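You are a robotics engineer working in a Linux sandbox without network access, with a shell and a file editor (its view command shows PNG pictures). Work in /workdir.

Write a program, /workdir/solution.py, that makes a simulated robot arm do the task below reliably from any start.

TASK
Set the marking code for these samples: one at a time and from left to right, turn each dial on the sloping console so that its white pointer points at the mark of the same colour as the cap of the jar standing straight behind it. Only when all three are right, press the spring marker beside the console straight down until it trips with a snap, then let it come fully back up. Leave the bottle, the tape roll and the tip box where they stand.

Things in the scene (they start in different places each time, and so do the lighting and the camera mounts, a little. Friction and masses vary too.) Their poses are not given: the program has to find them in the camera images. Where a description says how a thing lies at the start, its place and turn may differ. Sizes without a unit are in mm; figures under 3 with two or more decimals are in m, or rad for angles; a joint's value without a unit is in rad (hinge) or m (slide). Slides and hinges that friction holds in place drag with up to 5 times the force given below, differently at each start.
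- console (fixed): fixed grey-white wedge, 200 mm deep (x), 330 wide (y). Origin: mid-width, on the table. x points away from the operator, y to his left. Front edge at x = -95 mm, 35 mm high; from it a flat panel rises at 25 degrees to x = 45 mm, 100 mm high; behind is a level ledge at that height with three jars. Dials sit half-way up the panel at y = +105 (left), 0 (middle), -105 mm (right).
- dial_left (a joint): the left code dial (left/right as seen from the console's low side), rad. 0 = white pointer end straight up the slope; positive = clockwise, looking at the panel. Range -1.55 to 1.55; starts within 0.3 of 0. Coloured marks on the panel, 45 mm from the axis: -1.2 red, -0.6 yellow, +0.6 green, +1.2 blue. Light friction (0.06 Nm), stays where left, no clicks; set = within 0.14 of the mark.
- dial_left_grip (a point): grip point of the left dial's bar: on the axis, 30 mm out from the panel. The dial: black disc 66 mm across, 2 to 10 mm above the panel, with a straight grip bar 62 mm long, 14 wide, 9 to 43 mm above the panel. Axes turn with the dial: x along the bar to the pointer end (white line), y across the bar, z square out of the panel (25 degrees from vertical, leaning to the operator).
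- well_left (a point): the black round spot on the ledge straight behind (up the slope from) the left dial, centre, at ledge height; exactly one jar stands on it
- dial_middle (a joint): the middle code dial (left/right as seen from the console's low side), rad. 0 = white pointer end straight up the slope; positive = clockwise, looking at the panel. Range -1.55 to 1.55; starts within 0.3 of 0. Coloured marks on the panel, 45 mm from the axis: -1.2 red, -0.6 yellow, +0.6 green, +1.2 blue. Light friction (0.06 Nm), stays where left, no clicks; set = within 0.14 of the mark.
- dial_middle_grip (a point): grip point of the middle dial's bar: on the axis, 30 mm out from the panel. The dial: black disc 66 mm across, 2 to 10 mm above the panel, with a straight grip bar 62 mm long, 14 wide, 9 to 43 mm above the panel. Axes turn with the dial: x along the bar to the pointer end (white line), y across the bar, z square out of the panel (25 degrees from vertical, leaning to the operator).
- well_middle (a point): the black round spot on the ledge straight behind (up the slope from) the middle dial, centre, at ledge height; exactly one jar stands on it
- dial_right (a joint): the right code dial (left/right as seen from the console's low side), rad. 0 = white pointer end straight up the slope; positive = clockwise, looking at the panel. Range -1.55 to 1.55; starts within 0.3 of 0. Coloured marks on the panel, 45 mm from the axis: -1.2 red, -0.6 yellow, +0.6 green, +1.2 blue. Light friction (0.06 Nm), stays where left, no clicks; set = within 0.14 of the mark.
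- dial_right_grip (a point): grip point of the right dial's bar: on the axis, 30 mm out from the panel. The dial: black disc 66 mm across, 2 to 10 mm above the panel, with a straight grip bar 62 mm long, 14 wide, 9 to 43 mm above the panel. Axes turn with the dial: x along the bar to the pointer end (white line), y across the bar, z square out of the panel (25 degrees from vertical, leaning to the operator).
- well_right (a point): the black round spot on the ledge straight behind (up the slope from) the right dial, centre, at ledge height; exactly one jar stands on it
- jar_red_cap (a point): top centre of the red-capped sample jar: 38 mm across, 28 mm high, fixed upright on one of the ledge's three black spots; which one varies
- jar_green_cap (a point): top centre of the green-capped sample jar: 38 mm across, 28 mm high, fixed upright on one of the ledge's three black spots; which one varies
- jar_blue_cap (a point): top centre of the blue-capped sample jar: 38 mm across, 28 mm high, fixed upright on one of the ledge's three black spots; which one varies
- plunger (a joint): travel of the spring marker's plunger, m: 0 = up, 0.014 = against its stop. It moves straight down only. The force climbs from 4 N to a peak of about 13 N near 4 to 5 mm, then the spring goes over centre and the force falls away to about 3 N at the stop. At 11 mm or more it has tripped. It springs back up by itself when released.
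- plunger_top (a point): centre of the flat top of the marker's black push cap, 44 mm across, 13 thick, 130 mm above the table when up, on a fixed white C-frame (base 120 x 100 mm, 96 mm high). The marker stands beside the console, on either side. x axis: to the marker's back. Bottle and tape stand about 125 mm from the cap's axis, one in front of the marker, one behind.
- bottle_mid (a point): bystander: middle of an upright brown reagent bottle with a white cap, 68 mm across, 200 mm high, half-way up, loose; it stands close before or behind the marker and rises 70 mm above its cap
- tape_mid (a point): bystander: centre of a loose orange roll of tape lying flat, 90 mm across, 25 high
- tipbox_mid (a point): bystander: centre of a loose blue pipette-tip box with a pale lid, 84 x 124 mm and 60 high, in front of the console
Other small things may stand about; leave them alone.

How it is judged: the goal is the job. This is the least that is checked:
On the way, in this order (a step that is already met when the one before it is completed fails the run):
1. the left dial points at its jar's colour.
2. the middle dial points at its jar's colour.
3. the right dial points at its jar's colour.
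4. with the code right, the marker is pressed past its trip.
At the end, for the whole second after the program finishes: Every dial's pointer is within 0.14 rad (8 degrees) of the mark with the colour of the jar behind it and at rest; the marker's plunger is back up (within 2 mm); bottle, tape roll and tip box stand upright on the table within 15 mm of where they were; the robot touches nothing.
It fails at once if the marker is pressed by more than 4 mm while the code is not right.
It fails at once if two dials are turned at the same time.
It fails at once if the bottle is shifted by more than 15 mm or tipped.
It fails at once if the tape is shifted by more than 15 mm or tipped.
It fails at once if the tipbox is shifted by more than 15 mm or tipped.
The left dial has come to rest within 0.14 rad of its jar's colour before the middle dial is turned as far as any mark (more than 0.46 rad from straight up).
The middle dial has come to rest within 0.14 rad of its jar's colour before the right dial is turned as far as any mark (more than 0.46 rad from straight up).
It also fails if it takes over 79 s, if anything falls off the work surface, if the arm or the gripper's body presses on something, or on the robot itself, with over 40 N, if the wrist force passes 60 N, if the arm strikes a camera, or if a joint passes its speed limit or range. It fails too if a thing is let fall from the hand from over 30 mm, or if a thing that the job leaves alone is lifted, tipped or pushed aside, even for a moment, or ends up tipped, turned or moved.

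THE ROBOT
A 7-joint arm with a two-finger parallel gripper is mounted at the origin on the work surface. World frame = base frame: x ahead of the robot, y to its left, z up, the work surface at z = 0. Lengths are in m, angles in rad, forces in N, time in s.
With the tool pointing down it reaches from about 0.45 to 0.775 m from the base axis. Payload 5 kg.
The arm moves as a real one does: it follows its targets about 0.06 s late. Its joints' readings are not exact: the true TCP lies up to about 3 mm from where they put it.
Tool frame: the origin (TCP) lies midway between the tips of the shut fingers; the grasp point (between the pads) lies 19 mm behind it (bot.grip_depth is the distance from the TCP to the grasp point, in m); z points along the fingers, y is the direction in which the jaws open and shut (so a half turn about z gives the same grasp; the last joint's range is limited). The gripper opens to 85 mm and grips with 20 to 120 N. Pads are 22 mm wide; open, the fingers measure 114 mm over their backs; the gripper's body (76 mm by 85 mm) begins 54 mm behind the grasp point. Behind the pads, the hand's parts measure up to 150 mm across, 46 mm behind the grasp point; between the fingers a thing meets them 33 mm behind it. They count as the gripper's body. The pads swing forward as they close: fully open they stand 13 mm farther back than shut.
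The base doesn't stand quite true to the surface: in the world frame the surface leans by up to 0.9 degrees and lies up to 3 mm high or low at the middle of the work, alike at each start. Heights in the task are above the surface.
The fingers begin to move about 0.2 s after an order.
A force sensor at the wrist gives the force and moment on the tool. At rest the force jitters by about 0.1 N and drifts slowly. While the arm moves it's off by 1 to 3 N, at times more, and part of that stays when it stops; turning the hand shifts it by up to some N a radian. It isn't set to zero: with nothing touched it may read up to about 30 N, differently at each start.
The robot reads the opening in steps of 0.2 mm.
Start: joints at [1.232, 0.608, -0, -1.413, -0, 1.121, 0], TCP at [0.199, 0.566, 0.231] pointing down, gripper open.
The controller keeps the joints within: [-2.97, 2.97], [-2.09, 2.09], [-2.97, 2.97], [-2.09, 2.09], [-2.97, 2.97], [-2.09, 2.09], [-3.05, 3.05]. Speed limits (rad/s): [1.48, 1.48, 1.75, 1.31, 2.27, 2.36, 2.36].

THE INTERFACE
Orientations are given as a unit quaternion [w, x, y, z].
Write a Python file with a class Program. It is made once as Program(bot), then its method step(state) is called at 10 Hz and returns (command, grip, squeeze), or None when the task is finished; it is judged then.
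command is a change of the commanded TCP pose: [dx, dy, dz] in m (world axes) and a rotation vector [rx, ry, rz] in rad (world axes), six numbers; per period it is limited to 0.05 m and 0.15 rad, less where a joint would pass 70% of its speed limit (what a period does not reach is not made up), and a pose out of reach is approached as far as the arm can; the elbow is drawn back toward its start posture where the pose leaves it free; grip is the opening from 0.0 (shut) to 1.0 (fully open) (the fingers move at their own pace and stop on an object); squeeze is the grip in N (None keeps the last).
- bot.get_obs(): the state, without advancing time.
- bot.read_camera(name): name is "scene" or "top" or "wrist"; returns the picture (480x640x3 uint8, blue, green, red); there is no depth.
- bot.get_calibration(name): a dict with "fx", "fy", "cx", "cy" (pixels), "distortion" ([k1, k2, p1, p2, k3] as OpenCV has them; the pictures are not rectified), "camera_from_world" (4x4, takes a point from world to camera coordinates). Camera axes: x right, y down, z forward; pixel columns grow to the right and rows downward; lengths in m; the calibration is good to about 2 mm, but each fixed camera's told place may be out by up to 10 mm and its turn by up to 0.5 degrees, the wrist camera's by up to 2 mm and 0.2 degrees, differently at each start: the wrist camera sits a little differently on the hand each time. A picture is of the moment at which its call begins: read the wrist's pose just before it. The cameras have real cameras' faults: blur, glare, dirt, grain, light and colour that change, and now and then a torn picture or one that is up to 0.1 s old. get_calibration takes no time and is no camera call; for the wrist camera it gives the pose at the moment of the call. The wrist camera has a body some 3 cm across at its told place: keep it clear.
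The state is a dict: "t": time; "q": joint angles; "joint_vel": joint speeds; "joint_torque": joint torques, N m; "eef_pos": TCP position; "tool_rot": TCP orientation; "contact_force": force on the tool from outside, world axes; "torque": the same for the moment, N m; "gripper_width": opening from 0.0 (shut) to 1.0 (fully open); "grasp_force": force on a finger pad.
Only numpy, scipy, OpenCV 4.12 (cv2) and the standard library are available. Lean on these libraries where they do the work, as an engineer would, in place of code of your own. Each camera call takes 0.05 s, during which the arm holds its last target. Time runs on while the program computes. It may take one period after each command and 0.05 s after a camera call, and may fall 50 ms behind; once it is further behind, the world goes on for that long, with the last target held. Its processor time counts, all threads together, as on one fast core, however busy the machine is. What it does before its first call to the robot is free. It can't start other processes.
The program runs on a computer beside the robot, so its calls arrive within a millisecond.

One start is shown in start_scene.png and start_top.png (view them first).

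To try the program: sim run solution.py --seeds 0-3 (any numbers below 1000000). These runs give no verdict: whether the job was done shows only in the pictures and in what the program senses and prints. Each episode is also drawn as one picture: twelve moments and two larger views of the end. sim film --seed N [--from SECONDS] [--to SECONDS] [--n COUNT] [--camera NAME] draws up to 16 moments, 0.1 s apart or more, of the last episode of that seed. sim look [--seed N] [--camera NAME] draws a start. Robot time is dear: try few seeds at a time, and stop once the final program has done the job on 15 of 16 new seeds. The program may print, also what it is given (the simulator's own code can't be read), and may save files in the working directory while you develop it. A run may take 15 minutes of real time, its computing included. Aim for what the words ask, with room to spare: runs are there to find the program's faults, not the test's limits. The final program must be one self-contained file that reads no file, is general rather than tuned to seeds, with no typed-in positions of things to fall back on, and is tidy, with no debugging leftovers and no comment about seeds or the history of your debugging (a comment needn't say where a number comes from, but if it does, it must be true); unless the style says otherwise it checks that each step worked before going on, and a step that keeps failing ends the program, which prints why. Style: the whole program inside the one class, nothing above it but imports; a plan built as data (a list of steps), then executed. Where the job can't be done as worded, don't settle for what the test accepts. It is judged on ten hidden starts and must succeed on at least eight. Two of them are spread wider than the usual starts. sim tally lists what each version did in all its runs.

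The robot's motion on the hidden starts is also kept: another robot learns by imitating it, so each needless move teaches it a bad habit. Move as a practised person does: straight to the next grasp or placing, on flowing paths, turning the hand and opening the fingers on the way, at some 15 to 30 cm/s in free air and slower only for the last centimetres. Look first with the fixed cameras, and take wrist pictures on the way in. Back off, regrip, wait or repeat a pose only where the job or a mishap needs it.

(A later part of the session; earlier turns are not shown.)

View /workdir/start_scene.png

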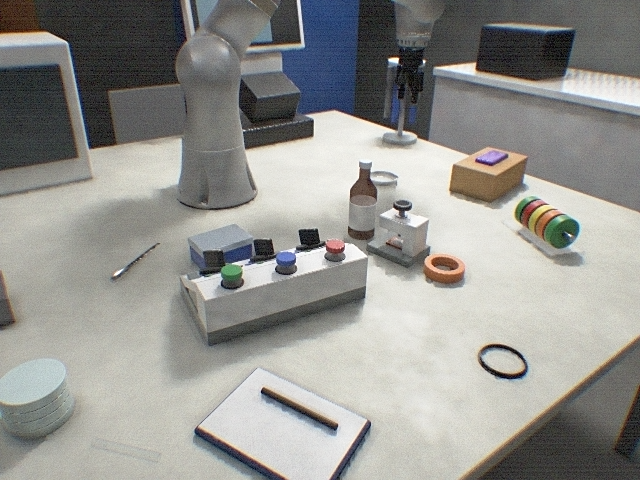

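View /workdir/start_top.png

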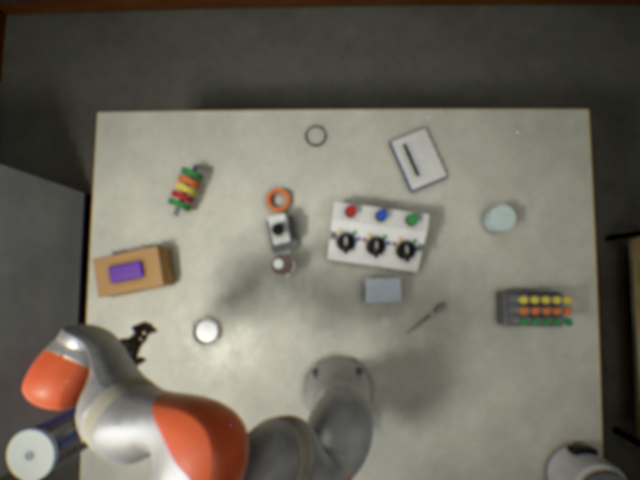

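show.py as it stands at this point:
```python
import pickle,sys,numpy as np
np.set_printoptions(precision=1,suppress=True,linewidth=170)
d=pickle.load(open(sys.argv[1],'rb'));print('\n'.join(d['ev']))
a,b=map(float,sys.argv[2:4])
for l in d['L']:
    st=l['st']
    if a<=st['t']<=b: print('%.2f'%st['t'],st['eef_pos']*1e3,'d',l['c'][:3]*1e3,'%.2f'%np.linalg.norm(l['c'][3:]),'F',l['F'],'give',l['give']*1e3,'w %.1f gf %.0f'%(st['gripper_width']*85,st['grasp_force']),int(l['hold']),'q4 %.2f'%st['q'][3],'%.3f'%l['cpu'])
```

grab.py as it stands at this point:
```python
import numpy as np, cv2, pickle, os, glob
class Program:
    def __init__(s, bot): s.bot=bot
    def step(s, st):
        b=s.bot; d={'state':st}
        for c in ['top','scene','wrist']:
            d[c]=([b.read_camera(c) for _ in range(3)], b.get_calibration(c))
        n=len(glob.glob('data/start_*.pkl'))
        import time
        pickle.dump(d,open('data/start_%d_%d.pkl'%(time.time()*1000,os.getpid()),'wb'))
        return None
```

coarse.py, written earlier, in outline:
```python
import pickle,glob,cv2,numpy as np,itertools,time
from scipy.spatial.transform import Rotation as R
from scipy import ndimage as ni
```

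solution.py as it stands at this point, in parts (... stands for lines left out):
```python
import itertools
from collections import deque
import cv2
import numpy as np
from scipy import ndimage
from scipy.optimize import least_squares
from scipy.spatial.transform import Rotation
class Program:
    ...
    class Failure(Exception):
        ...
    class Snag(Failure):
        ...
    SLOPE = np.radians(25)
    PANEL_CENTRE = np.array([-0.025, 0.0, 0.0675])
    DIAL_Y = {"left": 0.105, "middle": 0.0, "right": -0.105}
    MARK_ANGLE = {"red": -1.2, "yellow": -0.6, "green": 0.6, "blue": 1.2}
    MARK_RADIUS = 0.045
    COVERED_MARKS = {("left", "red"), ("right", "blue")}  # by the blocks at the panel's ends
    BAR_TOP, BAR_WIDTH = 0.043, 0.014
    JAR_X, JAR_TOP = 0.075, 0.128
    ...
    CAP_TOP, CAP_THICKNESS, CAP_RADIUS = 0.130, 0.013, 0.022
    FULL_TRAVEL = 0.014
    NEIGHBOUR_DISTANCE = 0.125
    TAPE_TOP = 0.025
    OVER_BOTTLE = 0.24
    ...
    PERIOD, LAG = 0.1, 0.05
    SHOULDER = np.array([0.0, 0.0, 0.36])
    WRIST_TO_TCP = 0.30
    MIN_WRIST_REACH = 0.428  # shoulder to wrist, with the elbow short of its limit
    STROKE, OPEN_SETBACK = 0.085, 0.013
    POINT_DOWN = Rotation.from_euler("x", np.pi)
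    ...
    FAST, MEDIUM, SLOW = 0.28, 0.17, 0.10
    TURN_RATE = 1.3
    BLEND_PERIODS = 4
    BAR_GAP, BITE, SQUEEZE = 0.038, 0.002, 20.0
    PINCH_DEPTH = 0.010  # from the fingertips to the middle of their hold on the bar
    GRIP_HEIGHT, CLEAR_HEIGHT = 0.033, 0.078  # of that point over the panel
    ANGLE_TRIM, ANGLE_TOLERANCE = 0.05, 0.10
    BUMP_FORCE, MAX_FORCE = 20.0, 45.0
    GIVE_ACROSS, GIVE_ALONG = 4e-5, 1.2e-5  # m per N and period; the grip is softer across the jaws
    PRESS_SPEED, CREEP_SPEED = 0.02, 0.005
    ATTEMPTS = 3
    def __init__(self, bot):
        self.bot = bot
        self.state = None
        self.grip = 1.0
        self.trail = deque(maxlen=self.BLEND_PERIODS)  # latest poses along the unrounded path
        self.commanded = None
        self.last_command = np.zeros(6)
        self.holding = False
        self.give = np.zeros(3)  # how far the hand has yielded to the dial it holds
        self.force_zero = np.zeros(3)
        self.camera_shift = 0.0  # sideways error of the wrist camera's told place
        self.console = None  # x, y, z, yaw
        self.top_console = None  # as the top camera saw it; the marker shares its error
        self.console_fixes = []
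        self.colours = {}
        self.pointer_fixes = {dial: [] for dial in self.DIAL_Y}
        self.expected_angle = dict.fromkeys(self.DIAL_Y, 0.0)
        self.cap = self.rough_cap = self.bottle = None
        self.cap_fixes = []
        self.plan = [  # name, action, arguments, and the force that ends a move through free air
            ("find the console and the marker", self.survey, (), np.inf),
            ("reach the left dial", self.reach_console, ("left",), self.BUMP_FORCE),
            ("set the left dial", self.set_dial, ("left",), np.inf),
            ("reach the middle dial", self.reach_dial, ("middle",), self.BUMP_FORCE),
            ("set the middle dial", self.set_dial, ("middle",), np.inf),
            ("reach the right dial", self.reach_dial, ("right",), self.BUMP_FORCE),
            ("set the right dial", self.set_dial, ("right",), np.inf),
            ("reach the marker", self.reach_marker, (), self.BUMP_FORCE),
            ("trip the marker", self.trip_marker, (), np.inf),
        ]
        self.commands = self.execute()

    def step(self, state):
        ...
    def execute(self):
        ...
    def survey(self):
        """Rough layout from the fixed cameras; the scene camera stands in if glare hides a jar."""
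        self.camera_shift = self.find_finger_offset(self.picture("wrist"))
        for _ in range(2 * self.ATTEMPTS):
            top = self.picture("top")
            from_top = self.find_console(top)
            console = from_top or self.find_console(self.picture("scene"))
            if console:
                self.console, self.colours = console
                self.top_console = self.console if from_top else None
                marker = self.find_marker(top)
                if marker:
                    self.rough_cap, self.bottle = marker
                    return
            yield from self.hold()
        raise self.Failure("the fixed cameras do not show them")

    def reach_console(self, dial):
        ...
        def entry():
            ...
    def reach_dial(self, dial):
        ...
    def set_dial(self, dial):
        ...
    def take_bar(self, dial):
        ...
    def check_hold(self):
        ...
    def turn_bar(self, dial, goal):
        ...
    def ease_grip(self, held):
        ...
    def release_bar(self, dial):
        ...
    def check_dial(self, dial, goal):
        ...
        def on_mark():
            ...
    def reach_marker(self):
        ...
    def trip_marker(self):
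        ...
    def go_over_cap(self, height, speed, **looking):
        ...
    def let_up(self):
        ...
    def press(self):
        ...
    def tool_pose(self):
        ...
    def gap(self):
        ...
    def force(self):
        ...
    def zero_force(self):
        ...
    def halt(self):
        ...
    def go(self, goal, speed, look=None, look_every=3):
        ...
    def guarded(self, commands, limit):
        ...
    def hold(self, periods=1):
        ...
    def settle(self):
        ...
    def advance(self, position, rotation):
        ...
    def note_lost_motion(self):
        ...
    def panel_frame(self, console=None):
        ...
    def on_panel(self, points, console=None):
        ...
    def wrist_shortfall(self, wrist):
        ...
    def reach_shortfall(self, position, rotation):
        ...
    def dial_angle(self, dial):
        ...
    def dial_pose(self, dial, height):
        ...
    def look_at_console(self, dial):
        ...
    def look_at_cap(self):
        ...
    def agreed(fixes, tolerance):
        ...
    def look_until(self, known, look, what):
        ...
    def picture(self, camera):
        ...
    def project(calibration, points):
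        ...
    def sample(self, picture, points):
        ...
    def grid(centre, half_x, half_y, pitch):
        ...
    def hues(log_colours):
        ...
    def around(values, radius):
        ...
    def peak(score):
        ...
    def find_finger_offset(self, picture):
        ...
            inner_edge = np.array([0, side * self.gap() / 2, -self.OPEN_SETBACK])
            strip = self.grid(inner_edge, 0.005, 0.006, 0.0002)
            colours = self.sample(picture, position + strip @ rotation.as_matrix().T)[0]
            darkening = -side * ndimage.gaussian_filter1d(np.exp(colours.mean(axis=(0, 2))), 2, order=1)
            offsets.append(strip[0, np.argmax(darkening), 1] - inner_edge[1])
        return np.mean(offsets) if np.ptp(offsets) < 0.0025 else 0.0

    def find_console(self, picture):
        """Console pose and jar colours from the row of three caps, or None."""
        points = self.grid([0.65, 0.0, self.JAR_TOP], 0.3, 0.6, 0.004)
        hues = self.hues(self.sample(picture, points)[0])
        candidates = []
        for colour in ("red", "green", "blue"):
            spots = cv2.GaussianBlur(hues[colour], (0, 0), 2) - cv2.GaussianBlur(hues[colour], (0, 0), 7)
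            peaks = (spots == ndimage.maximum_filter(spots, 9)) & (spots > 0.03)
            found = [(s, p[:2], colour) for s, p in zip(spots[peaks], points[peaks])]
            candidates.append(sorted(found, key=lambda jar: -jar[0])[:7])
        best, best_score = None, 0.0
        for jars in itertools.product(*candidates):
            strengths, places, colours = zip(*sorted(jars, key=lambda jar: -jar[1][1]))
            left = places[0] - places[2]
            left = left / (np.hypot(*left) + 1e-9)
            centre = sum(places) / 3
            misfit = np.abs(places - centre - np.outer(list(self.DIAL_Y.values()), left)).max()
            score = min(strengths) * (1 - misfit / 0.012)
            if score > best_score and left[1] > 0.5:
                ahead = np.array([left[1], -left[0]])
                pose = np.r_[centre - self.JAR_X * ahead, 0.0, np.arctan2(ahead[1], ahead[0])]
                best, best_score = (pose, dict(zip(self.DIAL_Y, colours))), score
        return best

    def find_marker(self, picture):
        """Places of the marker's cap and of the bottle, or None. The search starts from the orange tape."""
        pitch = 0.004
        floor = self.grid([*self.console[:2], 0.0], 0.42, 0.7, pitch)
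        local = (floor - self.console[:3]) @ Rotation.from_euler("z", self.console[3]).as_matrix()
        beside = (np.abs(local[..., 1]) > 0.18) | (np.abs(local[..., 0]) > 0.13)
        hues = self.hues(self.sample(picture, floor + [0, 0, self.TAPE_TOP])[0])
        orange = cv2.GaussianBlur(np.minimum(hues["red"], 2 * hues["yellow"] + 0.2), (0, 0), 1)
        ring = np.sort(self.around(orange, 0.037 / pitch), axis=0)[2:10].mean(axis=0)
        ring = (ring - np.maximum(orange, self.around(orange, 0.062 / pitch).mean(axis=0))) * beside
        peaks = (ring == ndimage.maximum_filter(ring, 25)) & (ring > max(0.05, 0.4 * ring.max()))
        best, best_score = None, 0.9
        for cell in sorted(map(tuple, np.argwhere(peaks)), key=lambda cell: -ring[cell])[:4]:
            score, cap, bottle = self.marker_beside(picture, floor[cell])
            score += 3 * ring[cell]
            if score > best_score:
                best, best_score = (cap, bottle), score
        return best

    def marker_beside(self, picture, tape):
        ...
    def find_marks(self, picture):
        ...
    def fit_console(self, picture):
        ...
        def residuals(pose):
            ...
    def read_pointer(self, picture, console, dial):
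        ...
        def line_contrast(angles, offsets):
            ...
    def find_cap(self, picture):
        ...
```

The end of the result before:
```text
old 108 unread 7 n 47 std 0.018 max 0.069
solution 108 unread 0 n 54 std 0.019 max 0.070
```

```bash
cd /workdir; sim run solution.py --seeds 200-207 | grep -v drawn | sed 's/(forces.*limit)//'
```

```bash
cd /workdir; sim run solution.py --seeds 208-215 | grep -v drawn | sed 's/(forces.*limit)//'; ls pics | grep _2[01][0-9]
```

```text
seed 200: ran (21.3 s)
  peaks : {'wrist_N': 15.16, 'joint_speed': 0.46}
  printed:
    The left dial points at blue (-0.02 rad).
    The middle dial points at green (-0.01 rad).
    The right dial points at red (-0.03 rad).
    The marker snapped at 12 N and met its stop 13.4 mm after it was first felt.
    Done: the code is set, and the marker has tripped and come back up.
seed 201: ran (20.4 s)
  peaks : {'wrist_N': 13.62, 'joint_speed': 0.53}
  printed:
    The left dial points at green (+0.01 rad).
    The middle dial points at red (+0.02 rad).
    The right dial points at blue (+0.02 rad).
    The marker snapped at 13 N and met its stop 13.4 mm after it was first felt.
    Done: the code is set, and the marker has tripped and come back up.
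seed 202: ran (20.25 s)
  peaks : {'wrist_N': 16.9, 'joint_speed': 0.57}
  printed:
    The left dial points at red (+0.02 rad).
    The middle dial points at green (+0.01 rad).
    The right dial points at blue (-0.00 rad).
    The marker snapped at 13 N and met its stop 13.3 mm after it was first felt.
    Done: the code is set, and the marker has tripped and come back up.
seed 203: ran (20.25 s)
  peaks : {'wrist_N': 14.93, 'joint_speed': 0.59}
  printed:
    The left dial points at red (+0.01 rad).
    The middle dial points at blue (+0.02 rad).
    The right dial points at green (-0.01 rad).
    The marker snapped at 14 N and met its stop 13.4 mm after it was first felt.
    Done: the code is set, and the marker has tripped and come back up.
seed 204: ran (5.15 s)
  peaks : {'wrist_N': 7.24, 'joint_speed': 0.7}
  printed:
    Stopped: could not reach the left dial: the wrist camera does not show the dials' marks.
seed 205: ran (20.55 s)
  peaks : {'wrist_N': 16.9, 'joint_speed': 0.53}
  printed:
    The left dial points at blue (-0.01 rad).
    The middle dial points at red (+0.00 rad).
    The right dial points at green (-0.01 rad).
    The marker snapped at 13 N and met its stop 13.3 mm after it was first felt.
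    Done: the code is set, and the marker has tripped and come back up.
seed 206: ran (20.45 s)
  peaks : {'wrist_N': 13.58, 'joint_speed': 0.67}
  printed:
    The left dial points at blue (+0.02 rad).
    The middle dial points at green (+0.01 rad).
    The right dial points at red (+0.02 rad).
    The marker snapped at 13 N and met its stop 13.3 mm after it was first felt.
    Done: the code is set, and the marker has tripped and come back up.
seed 207: ran (20.3 s)
  peaks : {'wrist_N': 17.13, 'joint_speed': 0.61}
  printed:
    The left dial points at red (-0.02 rad).
    The middle dial points at green (+0.00 rad).
    The right dial points at blue (-0.03 rad).
    The marker snapped at 13 N and met its stop 12.3 mm after it was first felt.
    Done: the code is set, and the marker has tripped and come back up.
8 run
```

```text
seed 208: ran (19.55 s)
  peaks : {'wrist_N': 20.3, 'joint_speed': 0.66}
  printed:
    The left dial points at blue (+0.01 rad).
    The middle dial points at green (-0.01 rad).
    The right dial points at red (+0.01 rad).
    The marker snapped at 13 N and met its stop 12.5 mm after it was first felt.
    Done: the code is set, and the marker has tripped and come back up.
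seed 209: ran (22.05 s)
  peaks : {'wrist_N': 15.55, 'joint_speed': 0.67}
  printed:
    The left dial points at blue (-0.01 rad).
    The middle dial points at red (-0.02 rad).
    The right dial points at green (-0.01 rad).
    The marker snapped at 13 N and met its stop 13.7 mm after it was first felt.
    Done: the code is set, and the marker has tripped and come back up.
seed 210: ran (22.85 s)
  peaks : {'wrist_N': 13.6, 'joint_speed': 0.59}
  printed:
    The left dial points at green (+0.01 rad).
    The middle dial points at red (-0.00 rad).
    The right dial points at blue (-0.01 rad).
    The marker snapped at 13 N and met its stop 13.4 mm after it was first felt.
    Done: the code is set, and the marker has tripped and come back up.
seed 211: ran (19.95 s)
  peaks : {'wrist_N': 16.45, 'joint_speed': 0.59}
  printed:
    The left dial points at green (-0.00 rad).
    The middle dial points at red (+0.00 rad).
    The right dial points at blue (-0.00 rad).
    The marker snapped at 13 N and met its stop 12.3 mm after it was first felt.
    Done: the code is set, and the marker has tripped and come back up.
seed 212: ran (22.15 s)
  peaks : {'wrist_N': 19.13, 'joint_speed': 0.61}
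  printed:
    The left dial points at green (-0.02 rad).
    The middle dial points at blue (+0.01 rad).
    The right dial points at red (+0.00 rad).
    The marker snapped at 13 N and met its stop 13.2 mm after it was first felt.
    Done: the code is set, and the marker has tripped and come back up.
seed 213: ran (22.35 s)
  peaks : {'wrist_N': 13.75, 'joint_speed': 0.66}
  printed:
    The left dial points at blue (+0.04 rad).
    The middle dial points at red (-0.01 rad).
    The right dial points at green (-0.00 rad).
    The marker snapped at 12 N and met its stop 13.8 mm after it was first felt.
    Done: the code is set, and the marker has tripped and come back up.
seed 214: ran (20.45 s)
  peaks : {'wrist_N': 23.37, 'joint_speed': 0.58}
  printed:
    The left dial points at green (-0.00 rad).
    The middle dial points at blue (-0.00 rad).
    The right dial points at red (-0.01 rad).
    The marker snapped at 12 N and met its stop 13.2 mm after it was first felt.
    Done: the code is set, and the marker has tripped and come back up.
seed 215: ran (20.55 s)
  peaks : {'wrist_N': 13.68, 'joint_speed': 0.66}
  printed:
    The left dial points at red (+0.01 rad).
    The middle dial points at blue (+0.03 rad).
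    The right dial points at green (+0.01 rad).
    The marker snapped at 12 N and met its stop 13.4 mm after it was first felt.
    Done: the code is set, and the marker has tripped and come back up.
8 run
film_49_200.png
film_49_201.png
film_49_202.png
film_49_203.png
film_49_204.png
film_49_205.png
film_49_206.png
film_49_207.png
film_57_208.png
film_57_209.png
film_57_210.png
film_57_211.png
film_57_212.png
film_57_213.png
film_57_214.png
film_57_215.png
```

```bash
cd /workdir; cat solution.py hooks.txt > dev.py; sim run dev.py --seeds 204 | tail -6; python3 show.py $(ls data/run*|tail -1) 0 9 | cut -c1-130
python3 - <<'E'
import pickle,glob,cv2,numpy as np
d=pickle.load(open(sorted(glob.glob('/workdir/data/run*'))[-1],'rb'))
print([p[0] for p in d['PICS']])
w=[p[1][0] for p in d['PICS']][1:7];cv2.imwrite('/workdir/m.png',np.vstack([np.hstack(w[:3]),np.hstack(w[3:])]))
E
```

View /workdir/m.png

```text
  printed:
    Stopped: could not reach the left dial: the wrist camera does not show the dials' marks.
    data/run_1799216913505.pkl {'left': 'red', 'middle': 'blue', 'right': 'green'} [ 0.618  0.516  0.    -0.825]
    shift -2.0 maxgf 0 holdF 0 final angles [] minq4 -1.413
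seed 204 drawn, picture: /workdir/pics/film_58_204.png
1 run
1.70 look left hold=0 ang=None fix=None
2.05 look left hold=0 ang=None fix=None
2.40 look left hold=0 ang=None fix=None
2.75 look left hold=0 ang=None fix=None
2.90 look left hold=0 ang=None fix=None
3.05 look left hold=0 ang=None fix=None
3.20 look left hold=0 ang=None fix=None
3.35 look left hold=0 ang=None fix=None
3.50 look left hold=0 ang=None fix=None
3.65 look left hold=0 ang=None fix=None
3.80 look left hold=0 ang=None fix=None
0.00 [199.4 565.9 231.3] d [6.6 1.6 0.1] 0.03 F [0. 0. 0.] give [0. 0. 0.] w 85.0 gf 0 0 q4 -1.41 0.177
0.20 [202.9 566.7 231.4] d [13.3  3.1  0.3] 0.07 F [-0.6 -0.8  0. ] give [0. 0. 0.] w 85.0 gf 0 0 q4 -1.41 0.002
0.30 [213.  569.2 231.6] d [19.9  4.7  0.4] 0.10 F [ 0.1 -0.1  0.3] give [0. 0. 0.] w 85.0 gf 0 0 q4 -1.39 0.002
0.40 [229.9 573.1 231.9] d [26.5  6.2  0.5] 0.13 F [-1.  -1.  -0.5] give [0. 0. 0.] w 72.8 gf 0 0 q4 -1.37 0.000
0.50 [253.4 578.7 232.4] d [26.5  6.2  0.5] 0.13 F [-0.8 -0.   0.4] give [0. 0. 0.] w 58.8 gf 0 0 q4 -1.33 0.000
0.60 [280.  584.9 233. ] d [26.5  6.2  0.5] 0.13 F [ 1.3  0.8 -0.6] give [0. 0. 0.] w 43.8 gf 0 0 q4 -1.28 0.002
0.70 [306.7 591.  233.5] d [26.5  6.2  0.5] 0.13 F [-1.3  1.1  0.1] give [0. 0. 0.] w 38.0 gf 0 0 q4 -1.22 0.000
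0.80 [333.1 597.3 234.1] d [26.5  6.2  0.5] 0.13 F [-0.2 -0.7  2.1] give [0. 0. 0.] w 38.0 gf 0 0 q4 -1.15 0.000
0.90 [359.7 603.5 234.7] d [26.5  6.2  0.5] 0.13 F [ 0.2 -0.3  0.8] give [0. 0. 0.] w 38.0 gf 0 0 q4 -1.07 0.000
1.00 [385.4 609.5 235.2] d [26.5  6.2  0.5] 0.13 F [-0.3 -0.6  1. ] give [0. 0. 0.] w 38.0 gf 0 0 q4 -0.98 0.001
1.10 [408.5 614.9 235.7] d [26.5  6.2  0.5] 0.13 F [ 0.1 -0.2  0.8] give [0. 0. 0.] w 38.0 gf 0 0 q4 -0.89 0.000
1.20 [428.3 619.6 236.2] d [26.5  6.2  0.5] 0.13 F [ 0.4  1.2 -0.2] give [0. 0. 0.] w 38.0 gf 0 0 q4 -0.80 0.000
1.30 [445.1 623.8 236.7] d [29.   6.2  0.5] 0.14 F [-0.1 -0.2 -0.1] give [0. 0. 0.] w 38.0 gf 0 0 q4 -0.71 0.001
1.40 [459.4 627.3 237.4] d [33.9  7.5  0.5] 0.17 F [ 0.9 -0.9 -0.3] give [0. 0. 0.] w 38.0 gf 0 0 q4 -0.62 0.000
1.50 [470.9 630.8 238.3] d [38.9  8.3  0.5] 0.20 F [ 0.4 -0.2  0.9] give [0. 0. 0.] w 38.0 gf 0 0 q4 -0.53 0.000
1.60 [480.4 634.3 239.5] d [45.   9.2  0.5] 0.23 F [ 0.1 -0.7  0.6] give [0. 0. 0.] w 38.0 gf 0 0 q4 -0.43 0.001
1.70 [491.  635.1 239.8] d [44.3  8.7 -3.1] 0.23 F [-0.7  0.4  0.8] give [0. 0. 0.] w 38.0 gf 0 0 q4 -0.34 0.038
1.85 [509.8 623.2 233.5] d [40.2 13.9 -5.9] 0.20 F [-1.8  2.7 -0.6] give [0. 0. 0.] w 38.0 gf 0 0 q4 -0.33 0.001
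1.95 [530.  601.6 221.2] d [34.4 19.7 -6.6] 0.14 F [-1.4 -0.3  0.5] give [0. 0. 0.] w 38.0 gf 0 0 q4 -0.39 0.003
2.05 [541.3 592.3 213.5] d [ 31.1  17.7 -11.5] 0.11 F [ 0.6 -1.4 -0.2] give [0. 0. 0.] w 38.0 gf 0 0 q4 -0.37 0.034
2.20 [549.  587.2 203.2] d [ 31.   18.9 -13.3] 0.09 F [-0.1  0.7  1.7] give [0. 0. 0.] w 38.0 gf 0 0 q4 -0.36 0.000
2.30 [558.4 577.1 185.4] d [ 28.6  21.  -11.3] 0.05 F [-1.  -0.8  1.5] give [0. 0. 0.] w 38.0 gf 0 0 q4 -0.36 0.001
2.40 [566.5 569.5 167.9] d [27.9 21.4 -9.5] 0.04 F [ 0.7 -1.  -0.6] give [0. 0. 0.] w 38.0 gf 0 0 q4 -0.36 0.038
2.55 [573.  564.7 154.5] d [27.2 21.2 -9.7] 0.03 F [-0.6  0.8  1.6] give [0. 0. 0.] w 38.0 gf 0 0 q4 -0.35 0.000
2.65 [578.8 559.5 141.1] d [25.8 22.7 -6.5] 0.02 F [0.9 1.2 0.4] give [0. 0. 0.] w 38.0 gf 0 0 q4 -0.35 0.000
2.75 [583.2 555.9 130.5] d [24.8 23.2 -2.9] 0.02 F [ 0.3 -0.9  0.4] give [0. 0. 0.] w 38.0 gf 0 0 q4 -0.35 0.038
2.90 [586.2 553.2 123.3] d [23.8 24.3  0.7] 0.02 F [ 0.2 -0.2  1. ] give [0. 0. 0.] w 38.0 gf 0 0 q4 -0.35 0.037
3.05 [588.1 551.6 120.4] d [22.8 25.1  3.5] 0.01 F [-0.4 -0.2  0.9] give [0. 0. 0.] w 38.0 gf 0 0 q4 -0.35 0.038
3.20 [588.8 550.2 119.7] d [23.  25.4  2.4] 0.01 F [ 0.4 -0.1 -0.3] give [0. 0. 0.] w 38.0 gf 0 0 q4 -0.36 0.039
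3.35 [589.  550.2 120.9] d [22.8 25.3  2.4] 0.01 F [-0.1 -0.4  0.2] give [0. 0. 0.] w 38.0 gf 0 0 q4 -0.35 0.036
3.50 [589.3 549.5 120.4] d [22.7 25.7  2.7] 0.01 F [ 0.6 -0.4 -0.2] give [0. 0. 0.] w 38.0 gf 0 0 q4 -0.35 0.035
3.65 [589.4 549.5 121.1] d [22.7 25.5  2.2] 0.01 F [-0.3 -0.5  0.1] give [0. 0. 0.] w 38.0 gf 0 0 q4 -0.35 0.039
3.80 [589.5 549.1 120.6] d [22.7 25.5  2.2] 0.01 F [ 0.8  0.1 -0.3] give [0. 0. 0.] w 38.0 gf 0 0 q4 -0.35 0.037
['wrist', 'top', 'wrist', 'wrist', 'wrist', 'wrist', 'wrist', 'wrist', 'wrist', 'wrist', 'wrist', 'wrist', 'wrist']
```

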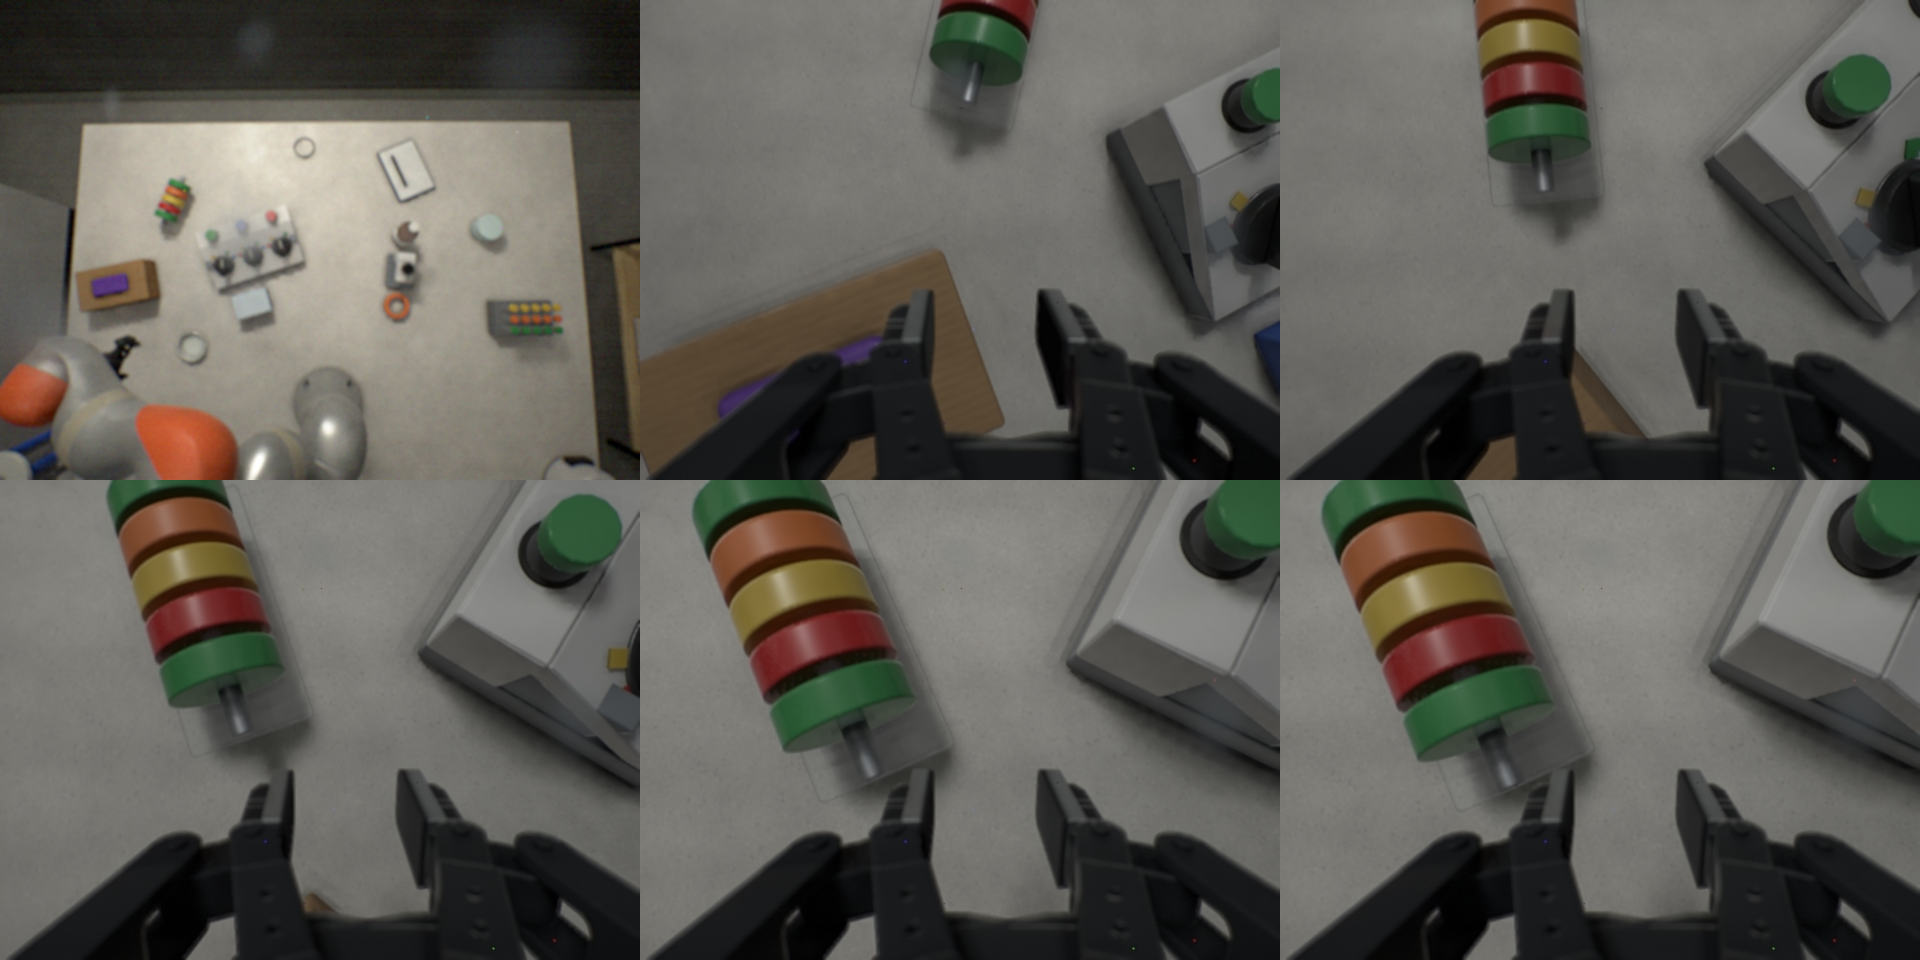

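```bash
cd /workdir; sed -i 's/range(3)/range(1)/' grab.py; sim run grab.py --seeds 204 | tail -1;  sim run grab.py --seeds 300-331 | tail -1
python3 - <<'E'
s=open('solution.py').read()
def rep(a,b):
    global s
    assert s.count(a)==1,a
    s=s.replace(a,b)
def block(a,b,new):
    global s
    i=s.index(a);j=s.index(b,i);s=s[:i]+new+s[j:]
block("    def find_console","    def find_marker",'''    def find_jar_rows(self, picture):
        """Rows of a red, a green and a blue cap at the jars' spacing: score, console pose, colours."""
        points = self.grid([0.65, 0.0, self.JAR_TOP], 0.3, 0.6, 0.004)
        hues = self.hues(self.sample(picture, points)[0])
        candidates = []
        for colour in ("red", "green", "blue"):
            hue = np.maximum(cv2.GaussianBlur(hues[colour], (0, 0), 2), 0)
            spots = hue - cv2.GaussianBlur(hue, (0, 0), 7)
            peaks = (spots == ndimage.maximum_filter(spots, 9)) & (spots > 0.02)
            found = [(s, p[:2], colour) for s, p in zip(spots[peaks], points[peaks])]
            candidates.append(sorted(found, key=lambda jar: -jar[0])[:8])
        rows = []
        for jars in itertools.product(*candidates):
            strengths, places, colours = zip(*sorted(jars, key=lambda jar: -jar[1][1]))
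            left = places[0] - places[2]
            left = left / (np.hypot(*left) + 1e-9)
            centre = sum(places) / 3
            misfit = np.abs(places - centre - np.outer(list(self.DIAL_Y.values()), left)).max()
            if misfit < 0.02 and left[1] > 0.5:
                ahead = np.array([left[1], -left[0]])
                pose = np.r_[centre - self.JAR_X * ahead, 0.0, np.arctan2(ahead[1], ahead[0])]
                score = np.tanh(min(strengths) / 0.15) * (1 - (misfit / 0.02) ** 2)
                rows.append((score, pose, dict(zip(self.DIAL_Y, colours))))
        return rows

    def dials_showing(self, picture, console):
        """How clearly three dark discs lie on a light panel at or near this console pose, 0 to 1."""
        pitch = 0.004
        local = self.grid([0.0, 0.0, 0.01], 0.08, 0.18, pitch)
        grey = cv2.GaussianBlur(self.sample(picture, self.on_panel(local, console))[0].mean(axis=2), (0, 0), 1)
        contrast = np.tanh(3 * (self.around(grey, 0.046 / pitch) - self.around(grey, 0.022 / pitch))).mean(axis=0)
        places = [np.hypot(local[..., 0], local[..., 1] - y) < 0.03 for y in self.DIAL_Y.values()]
        return np.mean([contrast[place].max() for place in places])

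    def find_console(self, top, scene):
        """Console pose and jar colours, and whether the pose is the top camera's; or None.

        Glare can wash out a cap in one camera and other things have the same colours, so a
        row of caps counts by its own clarity, the other camera's support and the dials before it.
        """
        rows = [(True, *row) for row in self.find_jar_rows(top)]
        rows += [(False, *row) for row in self.find_jar_rows(scene)]
        best, best_score = None, 1.0
        for from_top, score, pose, colours in rows:
            support = [other_score for other_from_top, other_score, other, other_colours in rows
                       if other_from_top != from_top and other_colours == colours
                       and np.linalg.norm(other[:2] - pose[:2]) < 0.06]
            score += max(support, default=0.0) + self.dials_showing(top, pose) + 0.15 * from_top
            if score > best_score:
                best, best_score = (pose, colours, from_top), score
        return best

''')
block('''            from_top = self.find_console(top)''','''                self.top_console =''','''            console = self.find_console(top, self.picture("scene"))
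            if console:
                self.console, self.colours, from_top = console
''')
rep('''"""Rough layout from the fixed cameras; the scene camera stands in if glare hides a jar."""''','''"""Get the rough layout from the fixed cameras, and check the wrist camera against the fingers."""''')
open('solution.py','w').write(s)
E
cat > t7.py <<'E'
from coarse import *
from solution import Program
P=Program(None);ims=[]
for k,d in enumerate(D):
    top,sc=[(d[c][0][0],d[c][1]) for c in ('top','scene')]
    t=time.process_time();r=P.find_console(top,sc);t=time.process_time()-t
    if r is None: print(k,'NONE');continue
    P.console=r[0];m=P.find_marker(top);s=''
    for n,p in (('T',top),('S',sc)):
        for a,po,co in sorted(P.find_jar_rows(p),key=lambda r:-r[0])[:3]:
            s+=' %s%s %.2f/%.2f'%(n,'' if np.linalg.norm(po[:2]-r[0][:2])<.06 and co==r[1] else '*',a,P.dials_showing(top,po))
    print(k,r[0],''.join(c[0] for c in r[1].values()),r[2],s,m is not None,'%.2f'%t)
    if k>=20:
        im=top[0].copy()
        for p in (*(m or []),*P.on_panel([[0,.105,.03],[0,-.105,.03]])): cv2.circle(im,tuple(proj(top[1],p).round().astype(int)),2,(0,255,255),-1)
        ims.append(im[140:340,170:490])
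while len(ims)%6: ims.append(ims[0]*0)
cv2.imwrite('m.png',np.vstack([np.hstack(ims[i:i+6]) for i in range(0,len(ims),6)]))
E
OMP_NUM_THREADS=1 python3 t7.py
```

View /workdir/m.png

```text
1 run
32 run
0 [ 0.554  0.172  0.    -0.304] brg True  T 0.50/0.80 S 0.51/0.80 S* 0.03/0.02 True 0.10
1 [ 0.55  -0.227  0.    -0.212] rgb True  T 0.97/0.99 T 0.01/0.64 S 0.73/0.99 S* 0.22/0.09 S* 0.22/0.08 True 0.12
2 [0.591 0.146 0.    0.077] brg True  T 0.98/0.92 T* 0.07/0.52 S 0.91/0.92 S* 0.14/0.07 S* 0.04/0.03 True 0.11
3 [ 0.563 -0.201  0.     0.115] rbg True  T 0.98/0.99 S 0.94/0.99 True 0.08
4 [ 0.575  0.185  0.    -0.212] grb True  T 0.98/1.00 S 0.84/1.00 True 0.05
5 [0.523 0.232 0.    0.039] grb True  T 0.95/0.96 S 0.90/0.96 True 0.05
6 [ 0.552 -0.231  0.    -0.019] gbr True  T 0.96/0.99 T* 0.06/0.39 S 0.89/0.99 True 0.05
7 [ 0.598 -0.108  0.    -0.377] rbg True  T 0.97/0.99 T* 0.03/0.46 S 0.94/0.99 True 0.05
8 [0.542 0.196 0.    0.377] grb True  T 0.99/0.99 T 0.04/0.45 S 0.53/0.94 S* 0.09/0.69 True 0.06
9 [ 0.62  -0.147  0.     0.153] grb True  T 0.97/0.99 T* 0.08/0.34 S 0.77/0.99 True 0.05
10 [ 0.6    0.178  0.    -0.464] brg True  T 0.95/0.95 S 0.54/0.95 S* 0.22/0.07 S* 0.22/0.06 True 0.05
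11 [ 0.529  0.203  0.    -0.55 ] bgr True  T 0.90/0.95 S 0.90/0.95 True 0.04
12 [ 0.497 -0.274  0.    -0.098] grb True  T 0.93/0.99 S 0.90/0.99 True 0.05
13 [ 0.599 -0.156  0.     0.208] bgr True  T 0.92/0.97 T* 0.15/0.48 S 0.97/0.97 S* 0.87/0.81 S* 0.33/0.76 True 0.06
14 [ 0.498 -0.133  0.    -0.038] rgb True  T 0.95/0.99 T* 0.06/0.50 T* 0.00/0.31 S 0.93/0.99 S 0.34/0.79 True 0.05
15 [ 0.567  0.276  0.    -0.175] grb True  T 0.96/0.99 S 0.92/0.99 S 0.51/0.99 True 0.05
16 [ 0.492 -0.273  0.    -0.019] rbg True  T 0.88/0.98 S 0.89/0.98 True 0.05
17 [ 0.527 -0.268  0.    -0.567] grb True  T 0.96/0.69 S 0.72/0.70 True 0.04
18 [0.621 0.081 0.    0.096] rgb True  T 0.98/1.00 S 0.77/1.00 True 0.05
19 [ 0.576 -0.212  0.    -0.194] bgr True  T 0.94/0.98 T* 0.04/0.42 S 0.95/0.98 True 0.05
20 [0.551 0.261 0.    0.31 ] gbr True  T 0.52/0.89 S 0.80/0.89 True 0.05
21 [ 0.466 -0.108  0.    -0.058] bgr True  T 0.96/0.98 S 0.85/0.98 True 0.05
22 [ 0.526 -0.313  0.    -0.744] rgb True  T 0.99/1.00 T* 0.22/0.71 S 0.95/1.00 S 0.22/0.84 True 0.05
23 [ 0.495 -0.281  0.    -0.472] gbr True  T 0.94/0.97 T* 0.09/0.41 T* 0.03/0.29 S 0.76/0.97 S* 0.00/0.02 True 0.06
24 [ 0.515 -0.228  0.    -0.175] rgb True  T 0.70/0.98 S 0.36/0.98 True 0.05
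25 [ 0.516 -0.189  0.    -0.153] gbr True  T 0.98/0.99 T* 0.06/0.41 S 0.90/0.99 True 0.06
26 [ 0.501  0.15   0.    -0.291] bgr True  T 0.93/0.99 T* 0.10/0.35 S 0.86/0.99 True 0.05
27 [0.532 0.142 0.    0.334] grb True  T 0.95/1.00 T 0.05/0.48 S 0.81/1.00 S* 0.17/0.67 True 0.06
28 [ 0.554 -0.196  0.     0.217] brg True  T 0.96/0.99 T* 0.16/0.70 T* 0.09/0.18 S 0.86/0.99 True 0.06
29 [ 0.462 -0.112  0.    -0.273] bgr True  T 0.97/1.00 S 0.87/1.00 S* 0.79/0.66 S* 0.40/0.73 True 0.05
30 [0.584 0.187 0.    0.156] bgr True  T 0.95/0.99 S 0.87/0.99 True 0.05
31 [ 0.56   0.209  0.    -0.194] brg True  T 0.97/0.76 S 0.83/0.76 S* 0.42/0.47 S* 0.17/0.23 True 0.06
32 [0.581 0.208 0.    0.498] rbg True  T 0.96/0.94 S 0.89/0.94 True 0.04
33 [ 0.479  0.054  0.    -0.175] bgr True  T 0.98/0.94 T* 0.07/0.33 S 0.82/0.94 True 0.05
34 [ 0.502 -0.117  0.     0.019] rgb True  T 0.97/1.00 S 0.93/1.00 S 0.34/0.83 True 0.05
35 [0.571 0.235 0.    0.115] bgr True  T 0.97/0.99 T* 0.07/0.48 S 0.82/0.99 True 0.05
36 [0.534 0.231 0.    0.019] bgr True  T 0.97/1.00 T* 0.07/0.42 S 0.89/0.99 S* 0.08/0.66 True 0.06
37 [0.592 0.177 0.    0.352] rgb True  T 0.95/0.99 S 0.79/0.99 True 0.05
38 [ 0.567 -0.203  0.     0.075] rbg True  T 0.98/1.00 S 0.79/1.00 True 0.04
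39 [ 0.56   0.155  0.    -0.153] rgb True  T 0.97/0.99 T* 0.18/0.11 T* 0.12/0.28 S 0.77/0.99 S 0.64/0.99 True 0.06
40 [ 0.497 -0.254  0.    -0.236] rbg True  T 0.97/0.92 S 0.74/0.92 S* 0.06/0.06 True 0.05
41 [ 0.463 -0.209  0.    -0.254] rgb True  T 0.97/0.98 T* 0.05/0.42 T* 0.04/0.38 S 0.93/0.98 True 0.06
42 [ 0.542 -0.14   0.     0.273] rbg True  T 0.66/0.88 S 0.92/0.88 True 0.04
43 [ 0.578 -0.084  0.     0.273] rbg True  T 0.96/0.99 S* 0.50/0.02 S 0.45/0.99 S* 0.37/0.16 True 0.06
44 [ 0.431 -0.275  0.     0.078] grb True  T 0.87/0.99 S 0.93/0.99 S 0.34/0.59 True 0.05
45 [ 0.565 -0.237  0.    -0.297] rbg True  T 0.95/0.98 T* 0.07/0.56 T* 0.02/0.62 S 0.93/0.98 True 0.06
46 [0.599 0.111 0.    0.115] brg True  T 0.96/0.99 S 0.90/0.99 True 0.05
47 [0.597 0.079 0.    0.171] bgr True  T 0.94/0.99 T* 0.11/0.33 T* 0.10/0.42 S 0.75/0.99 True 0.05
48 [0.552 0.273 0.    0.153] gbr True  T 0.97/0.99 T* 0.05/0.55 T* 0.02/0.37 S 0.83/0.99 S* 0.22/0.41 True 0.06
49 [0.634 0.137 0.    0.059] gbr True  T 0.95/0.99 T* 0.11/0.48 S 0.89/0.99 True 0.06
50 [0.619 0.094 0.    0.077] rgb True  T 0.96/0.99 S 0.81/0.99 True 0.05
51 [ 0.575 -0.17   0.     0.291] rgb True  T 0.97/1.00 S 0.71/1.00 S* 0.28/0.01 S* 0.19/0.09 True 0.07
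52 [ 0.519 -0.166  0.    -0.291] brg True  T 0.97/0.99 S 0.92/0.99 True 0.06
```

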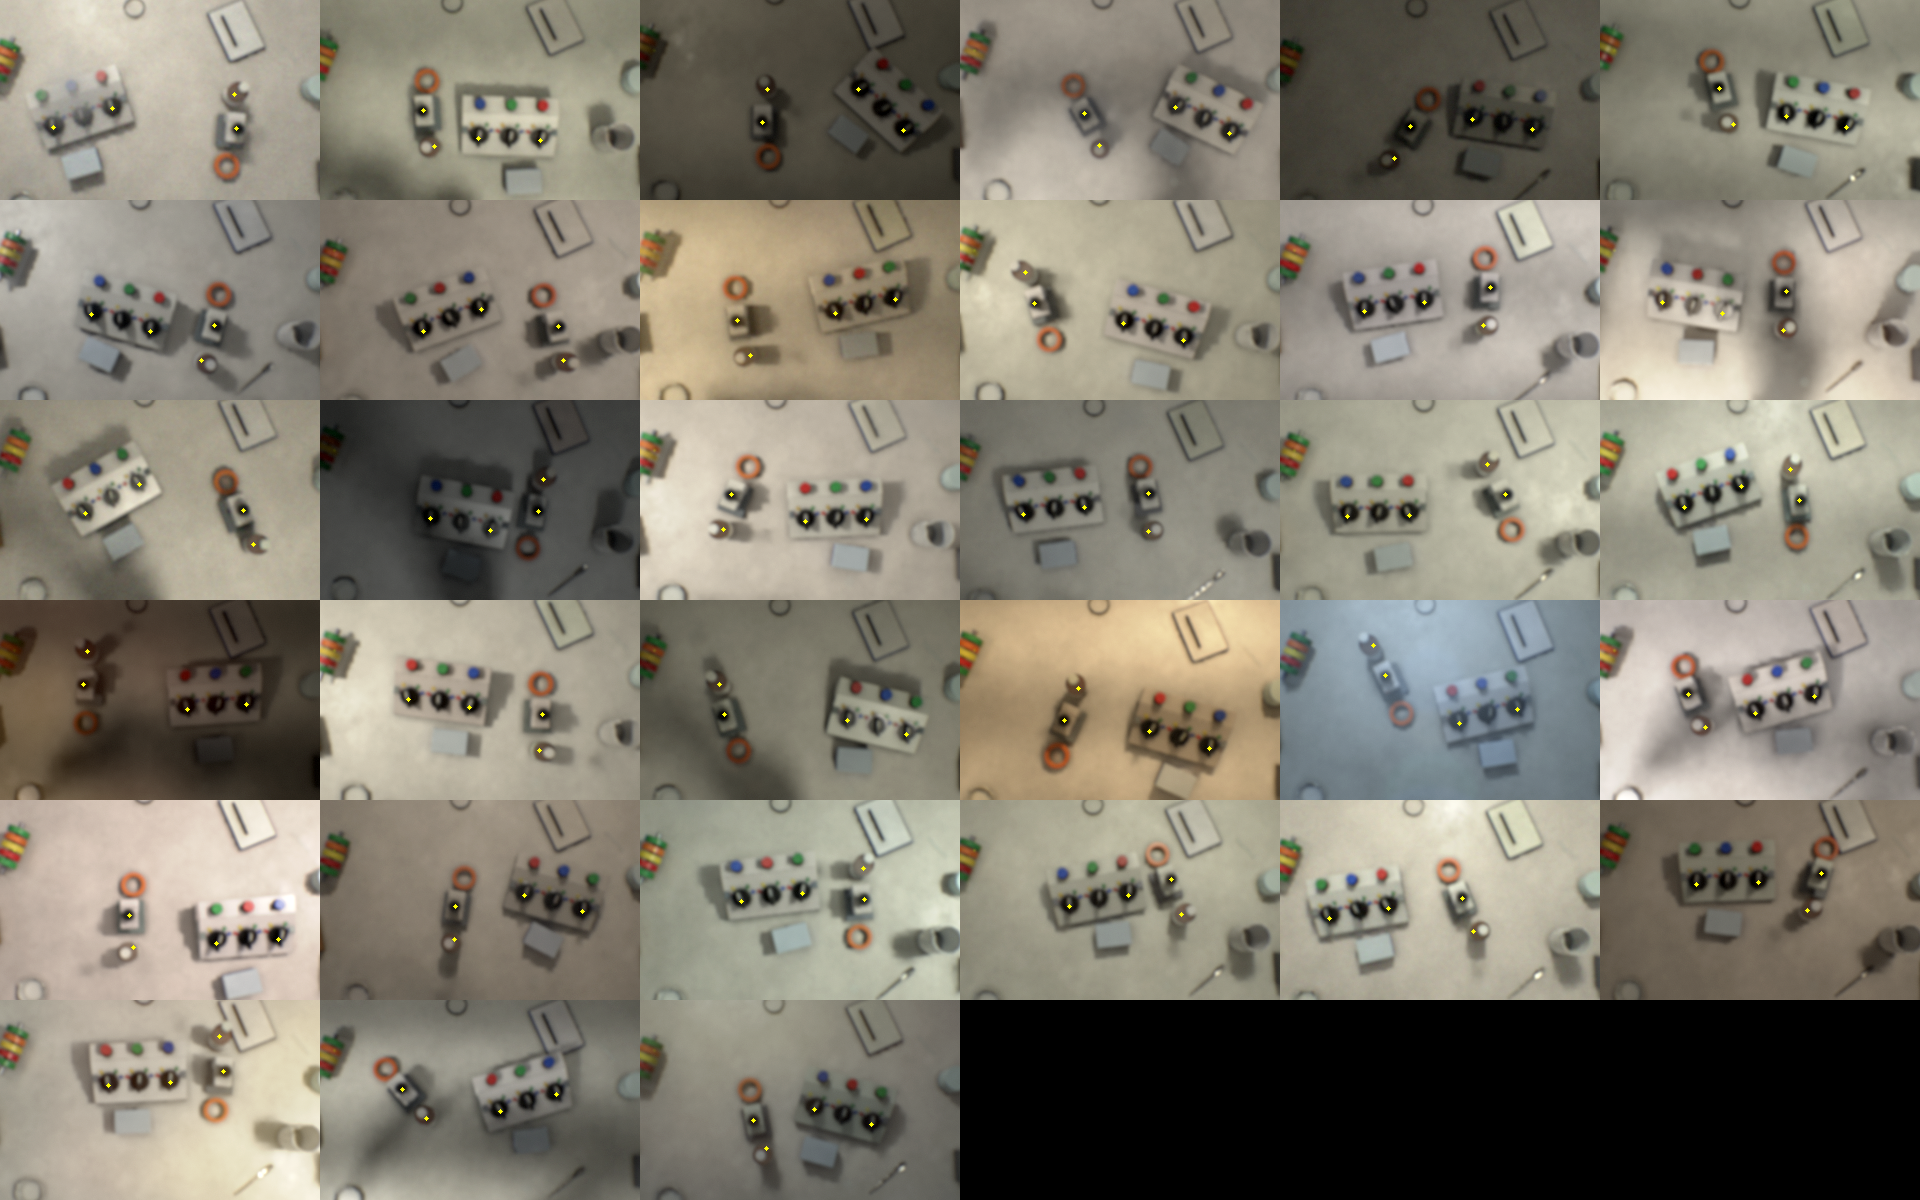

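```bash
cd /workdir; python3 - <<'E'
s=open('solution.py').read()
s=s.replace('''        grey = cv2.GaussianBlur(self.sample(picture, self.on_panel(local, console))[0].mean(axis=2), (0, 0), 1)
        contrast = np.tanh(3 * (self.around(grey, 0.046 / pitch) - self.around(grey, 0.022 / pitch))).mean(axis=0)
''','''        colours = self.sample(picture, self.on_panel(local, console))[0]
        grey = cv2.GaussianBlur(colours.mean(axis=2), (0, 0), 1)
        step = self.around(grey, 0.046 / pitch) - self.around(grey, 0.022 / pitch)
        contrast = np.tanh(3 * step).mean(axis=0)
''')
open('solution.py','w').write(s)
E
for s in 300 301 302 303 312 313 314 315 320 321 322 323; do f=$(sim look --seed $s --camera top | awk '{print $2}'); python3 - $s $f <<'E'
import sys
from coarse import *
im=cv2.imread(sys.argv[2],0);im=cv2.resize(im,(640,480))
print(sys.argv[1],int(np.argmax([np.corrcoef(im.ravel(),cv2.cvtColor(d['top'][0][0],6).ravel())[0,1] for d in D])))
E
done
```

```text
300 23
301 24
302 21
303 22
312 33
313 35
314 34
315 36
320 42
321 41
322 43
323 44
```

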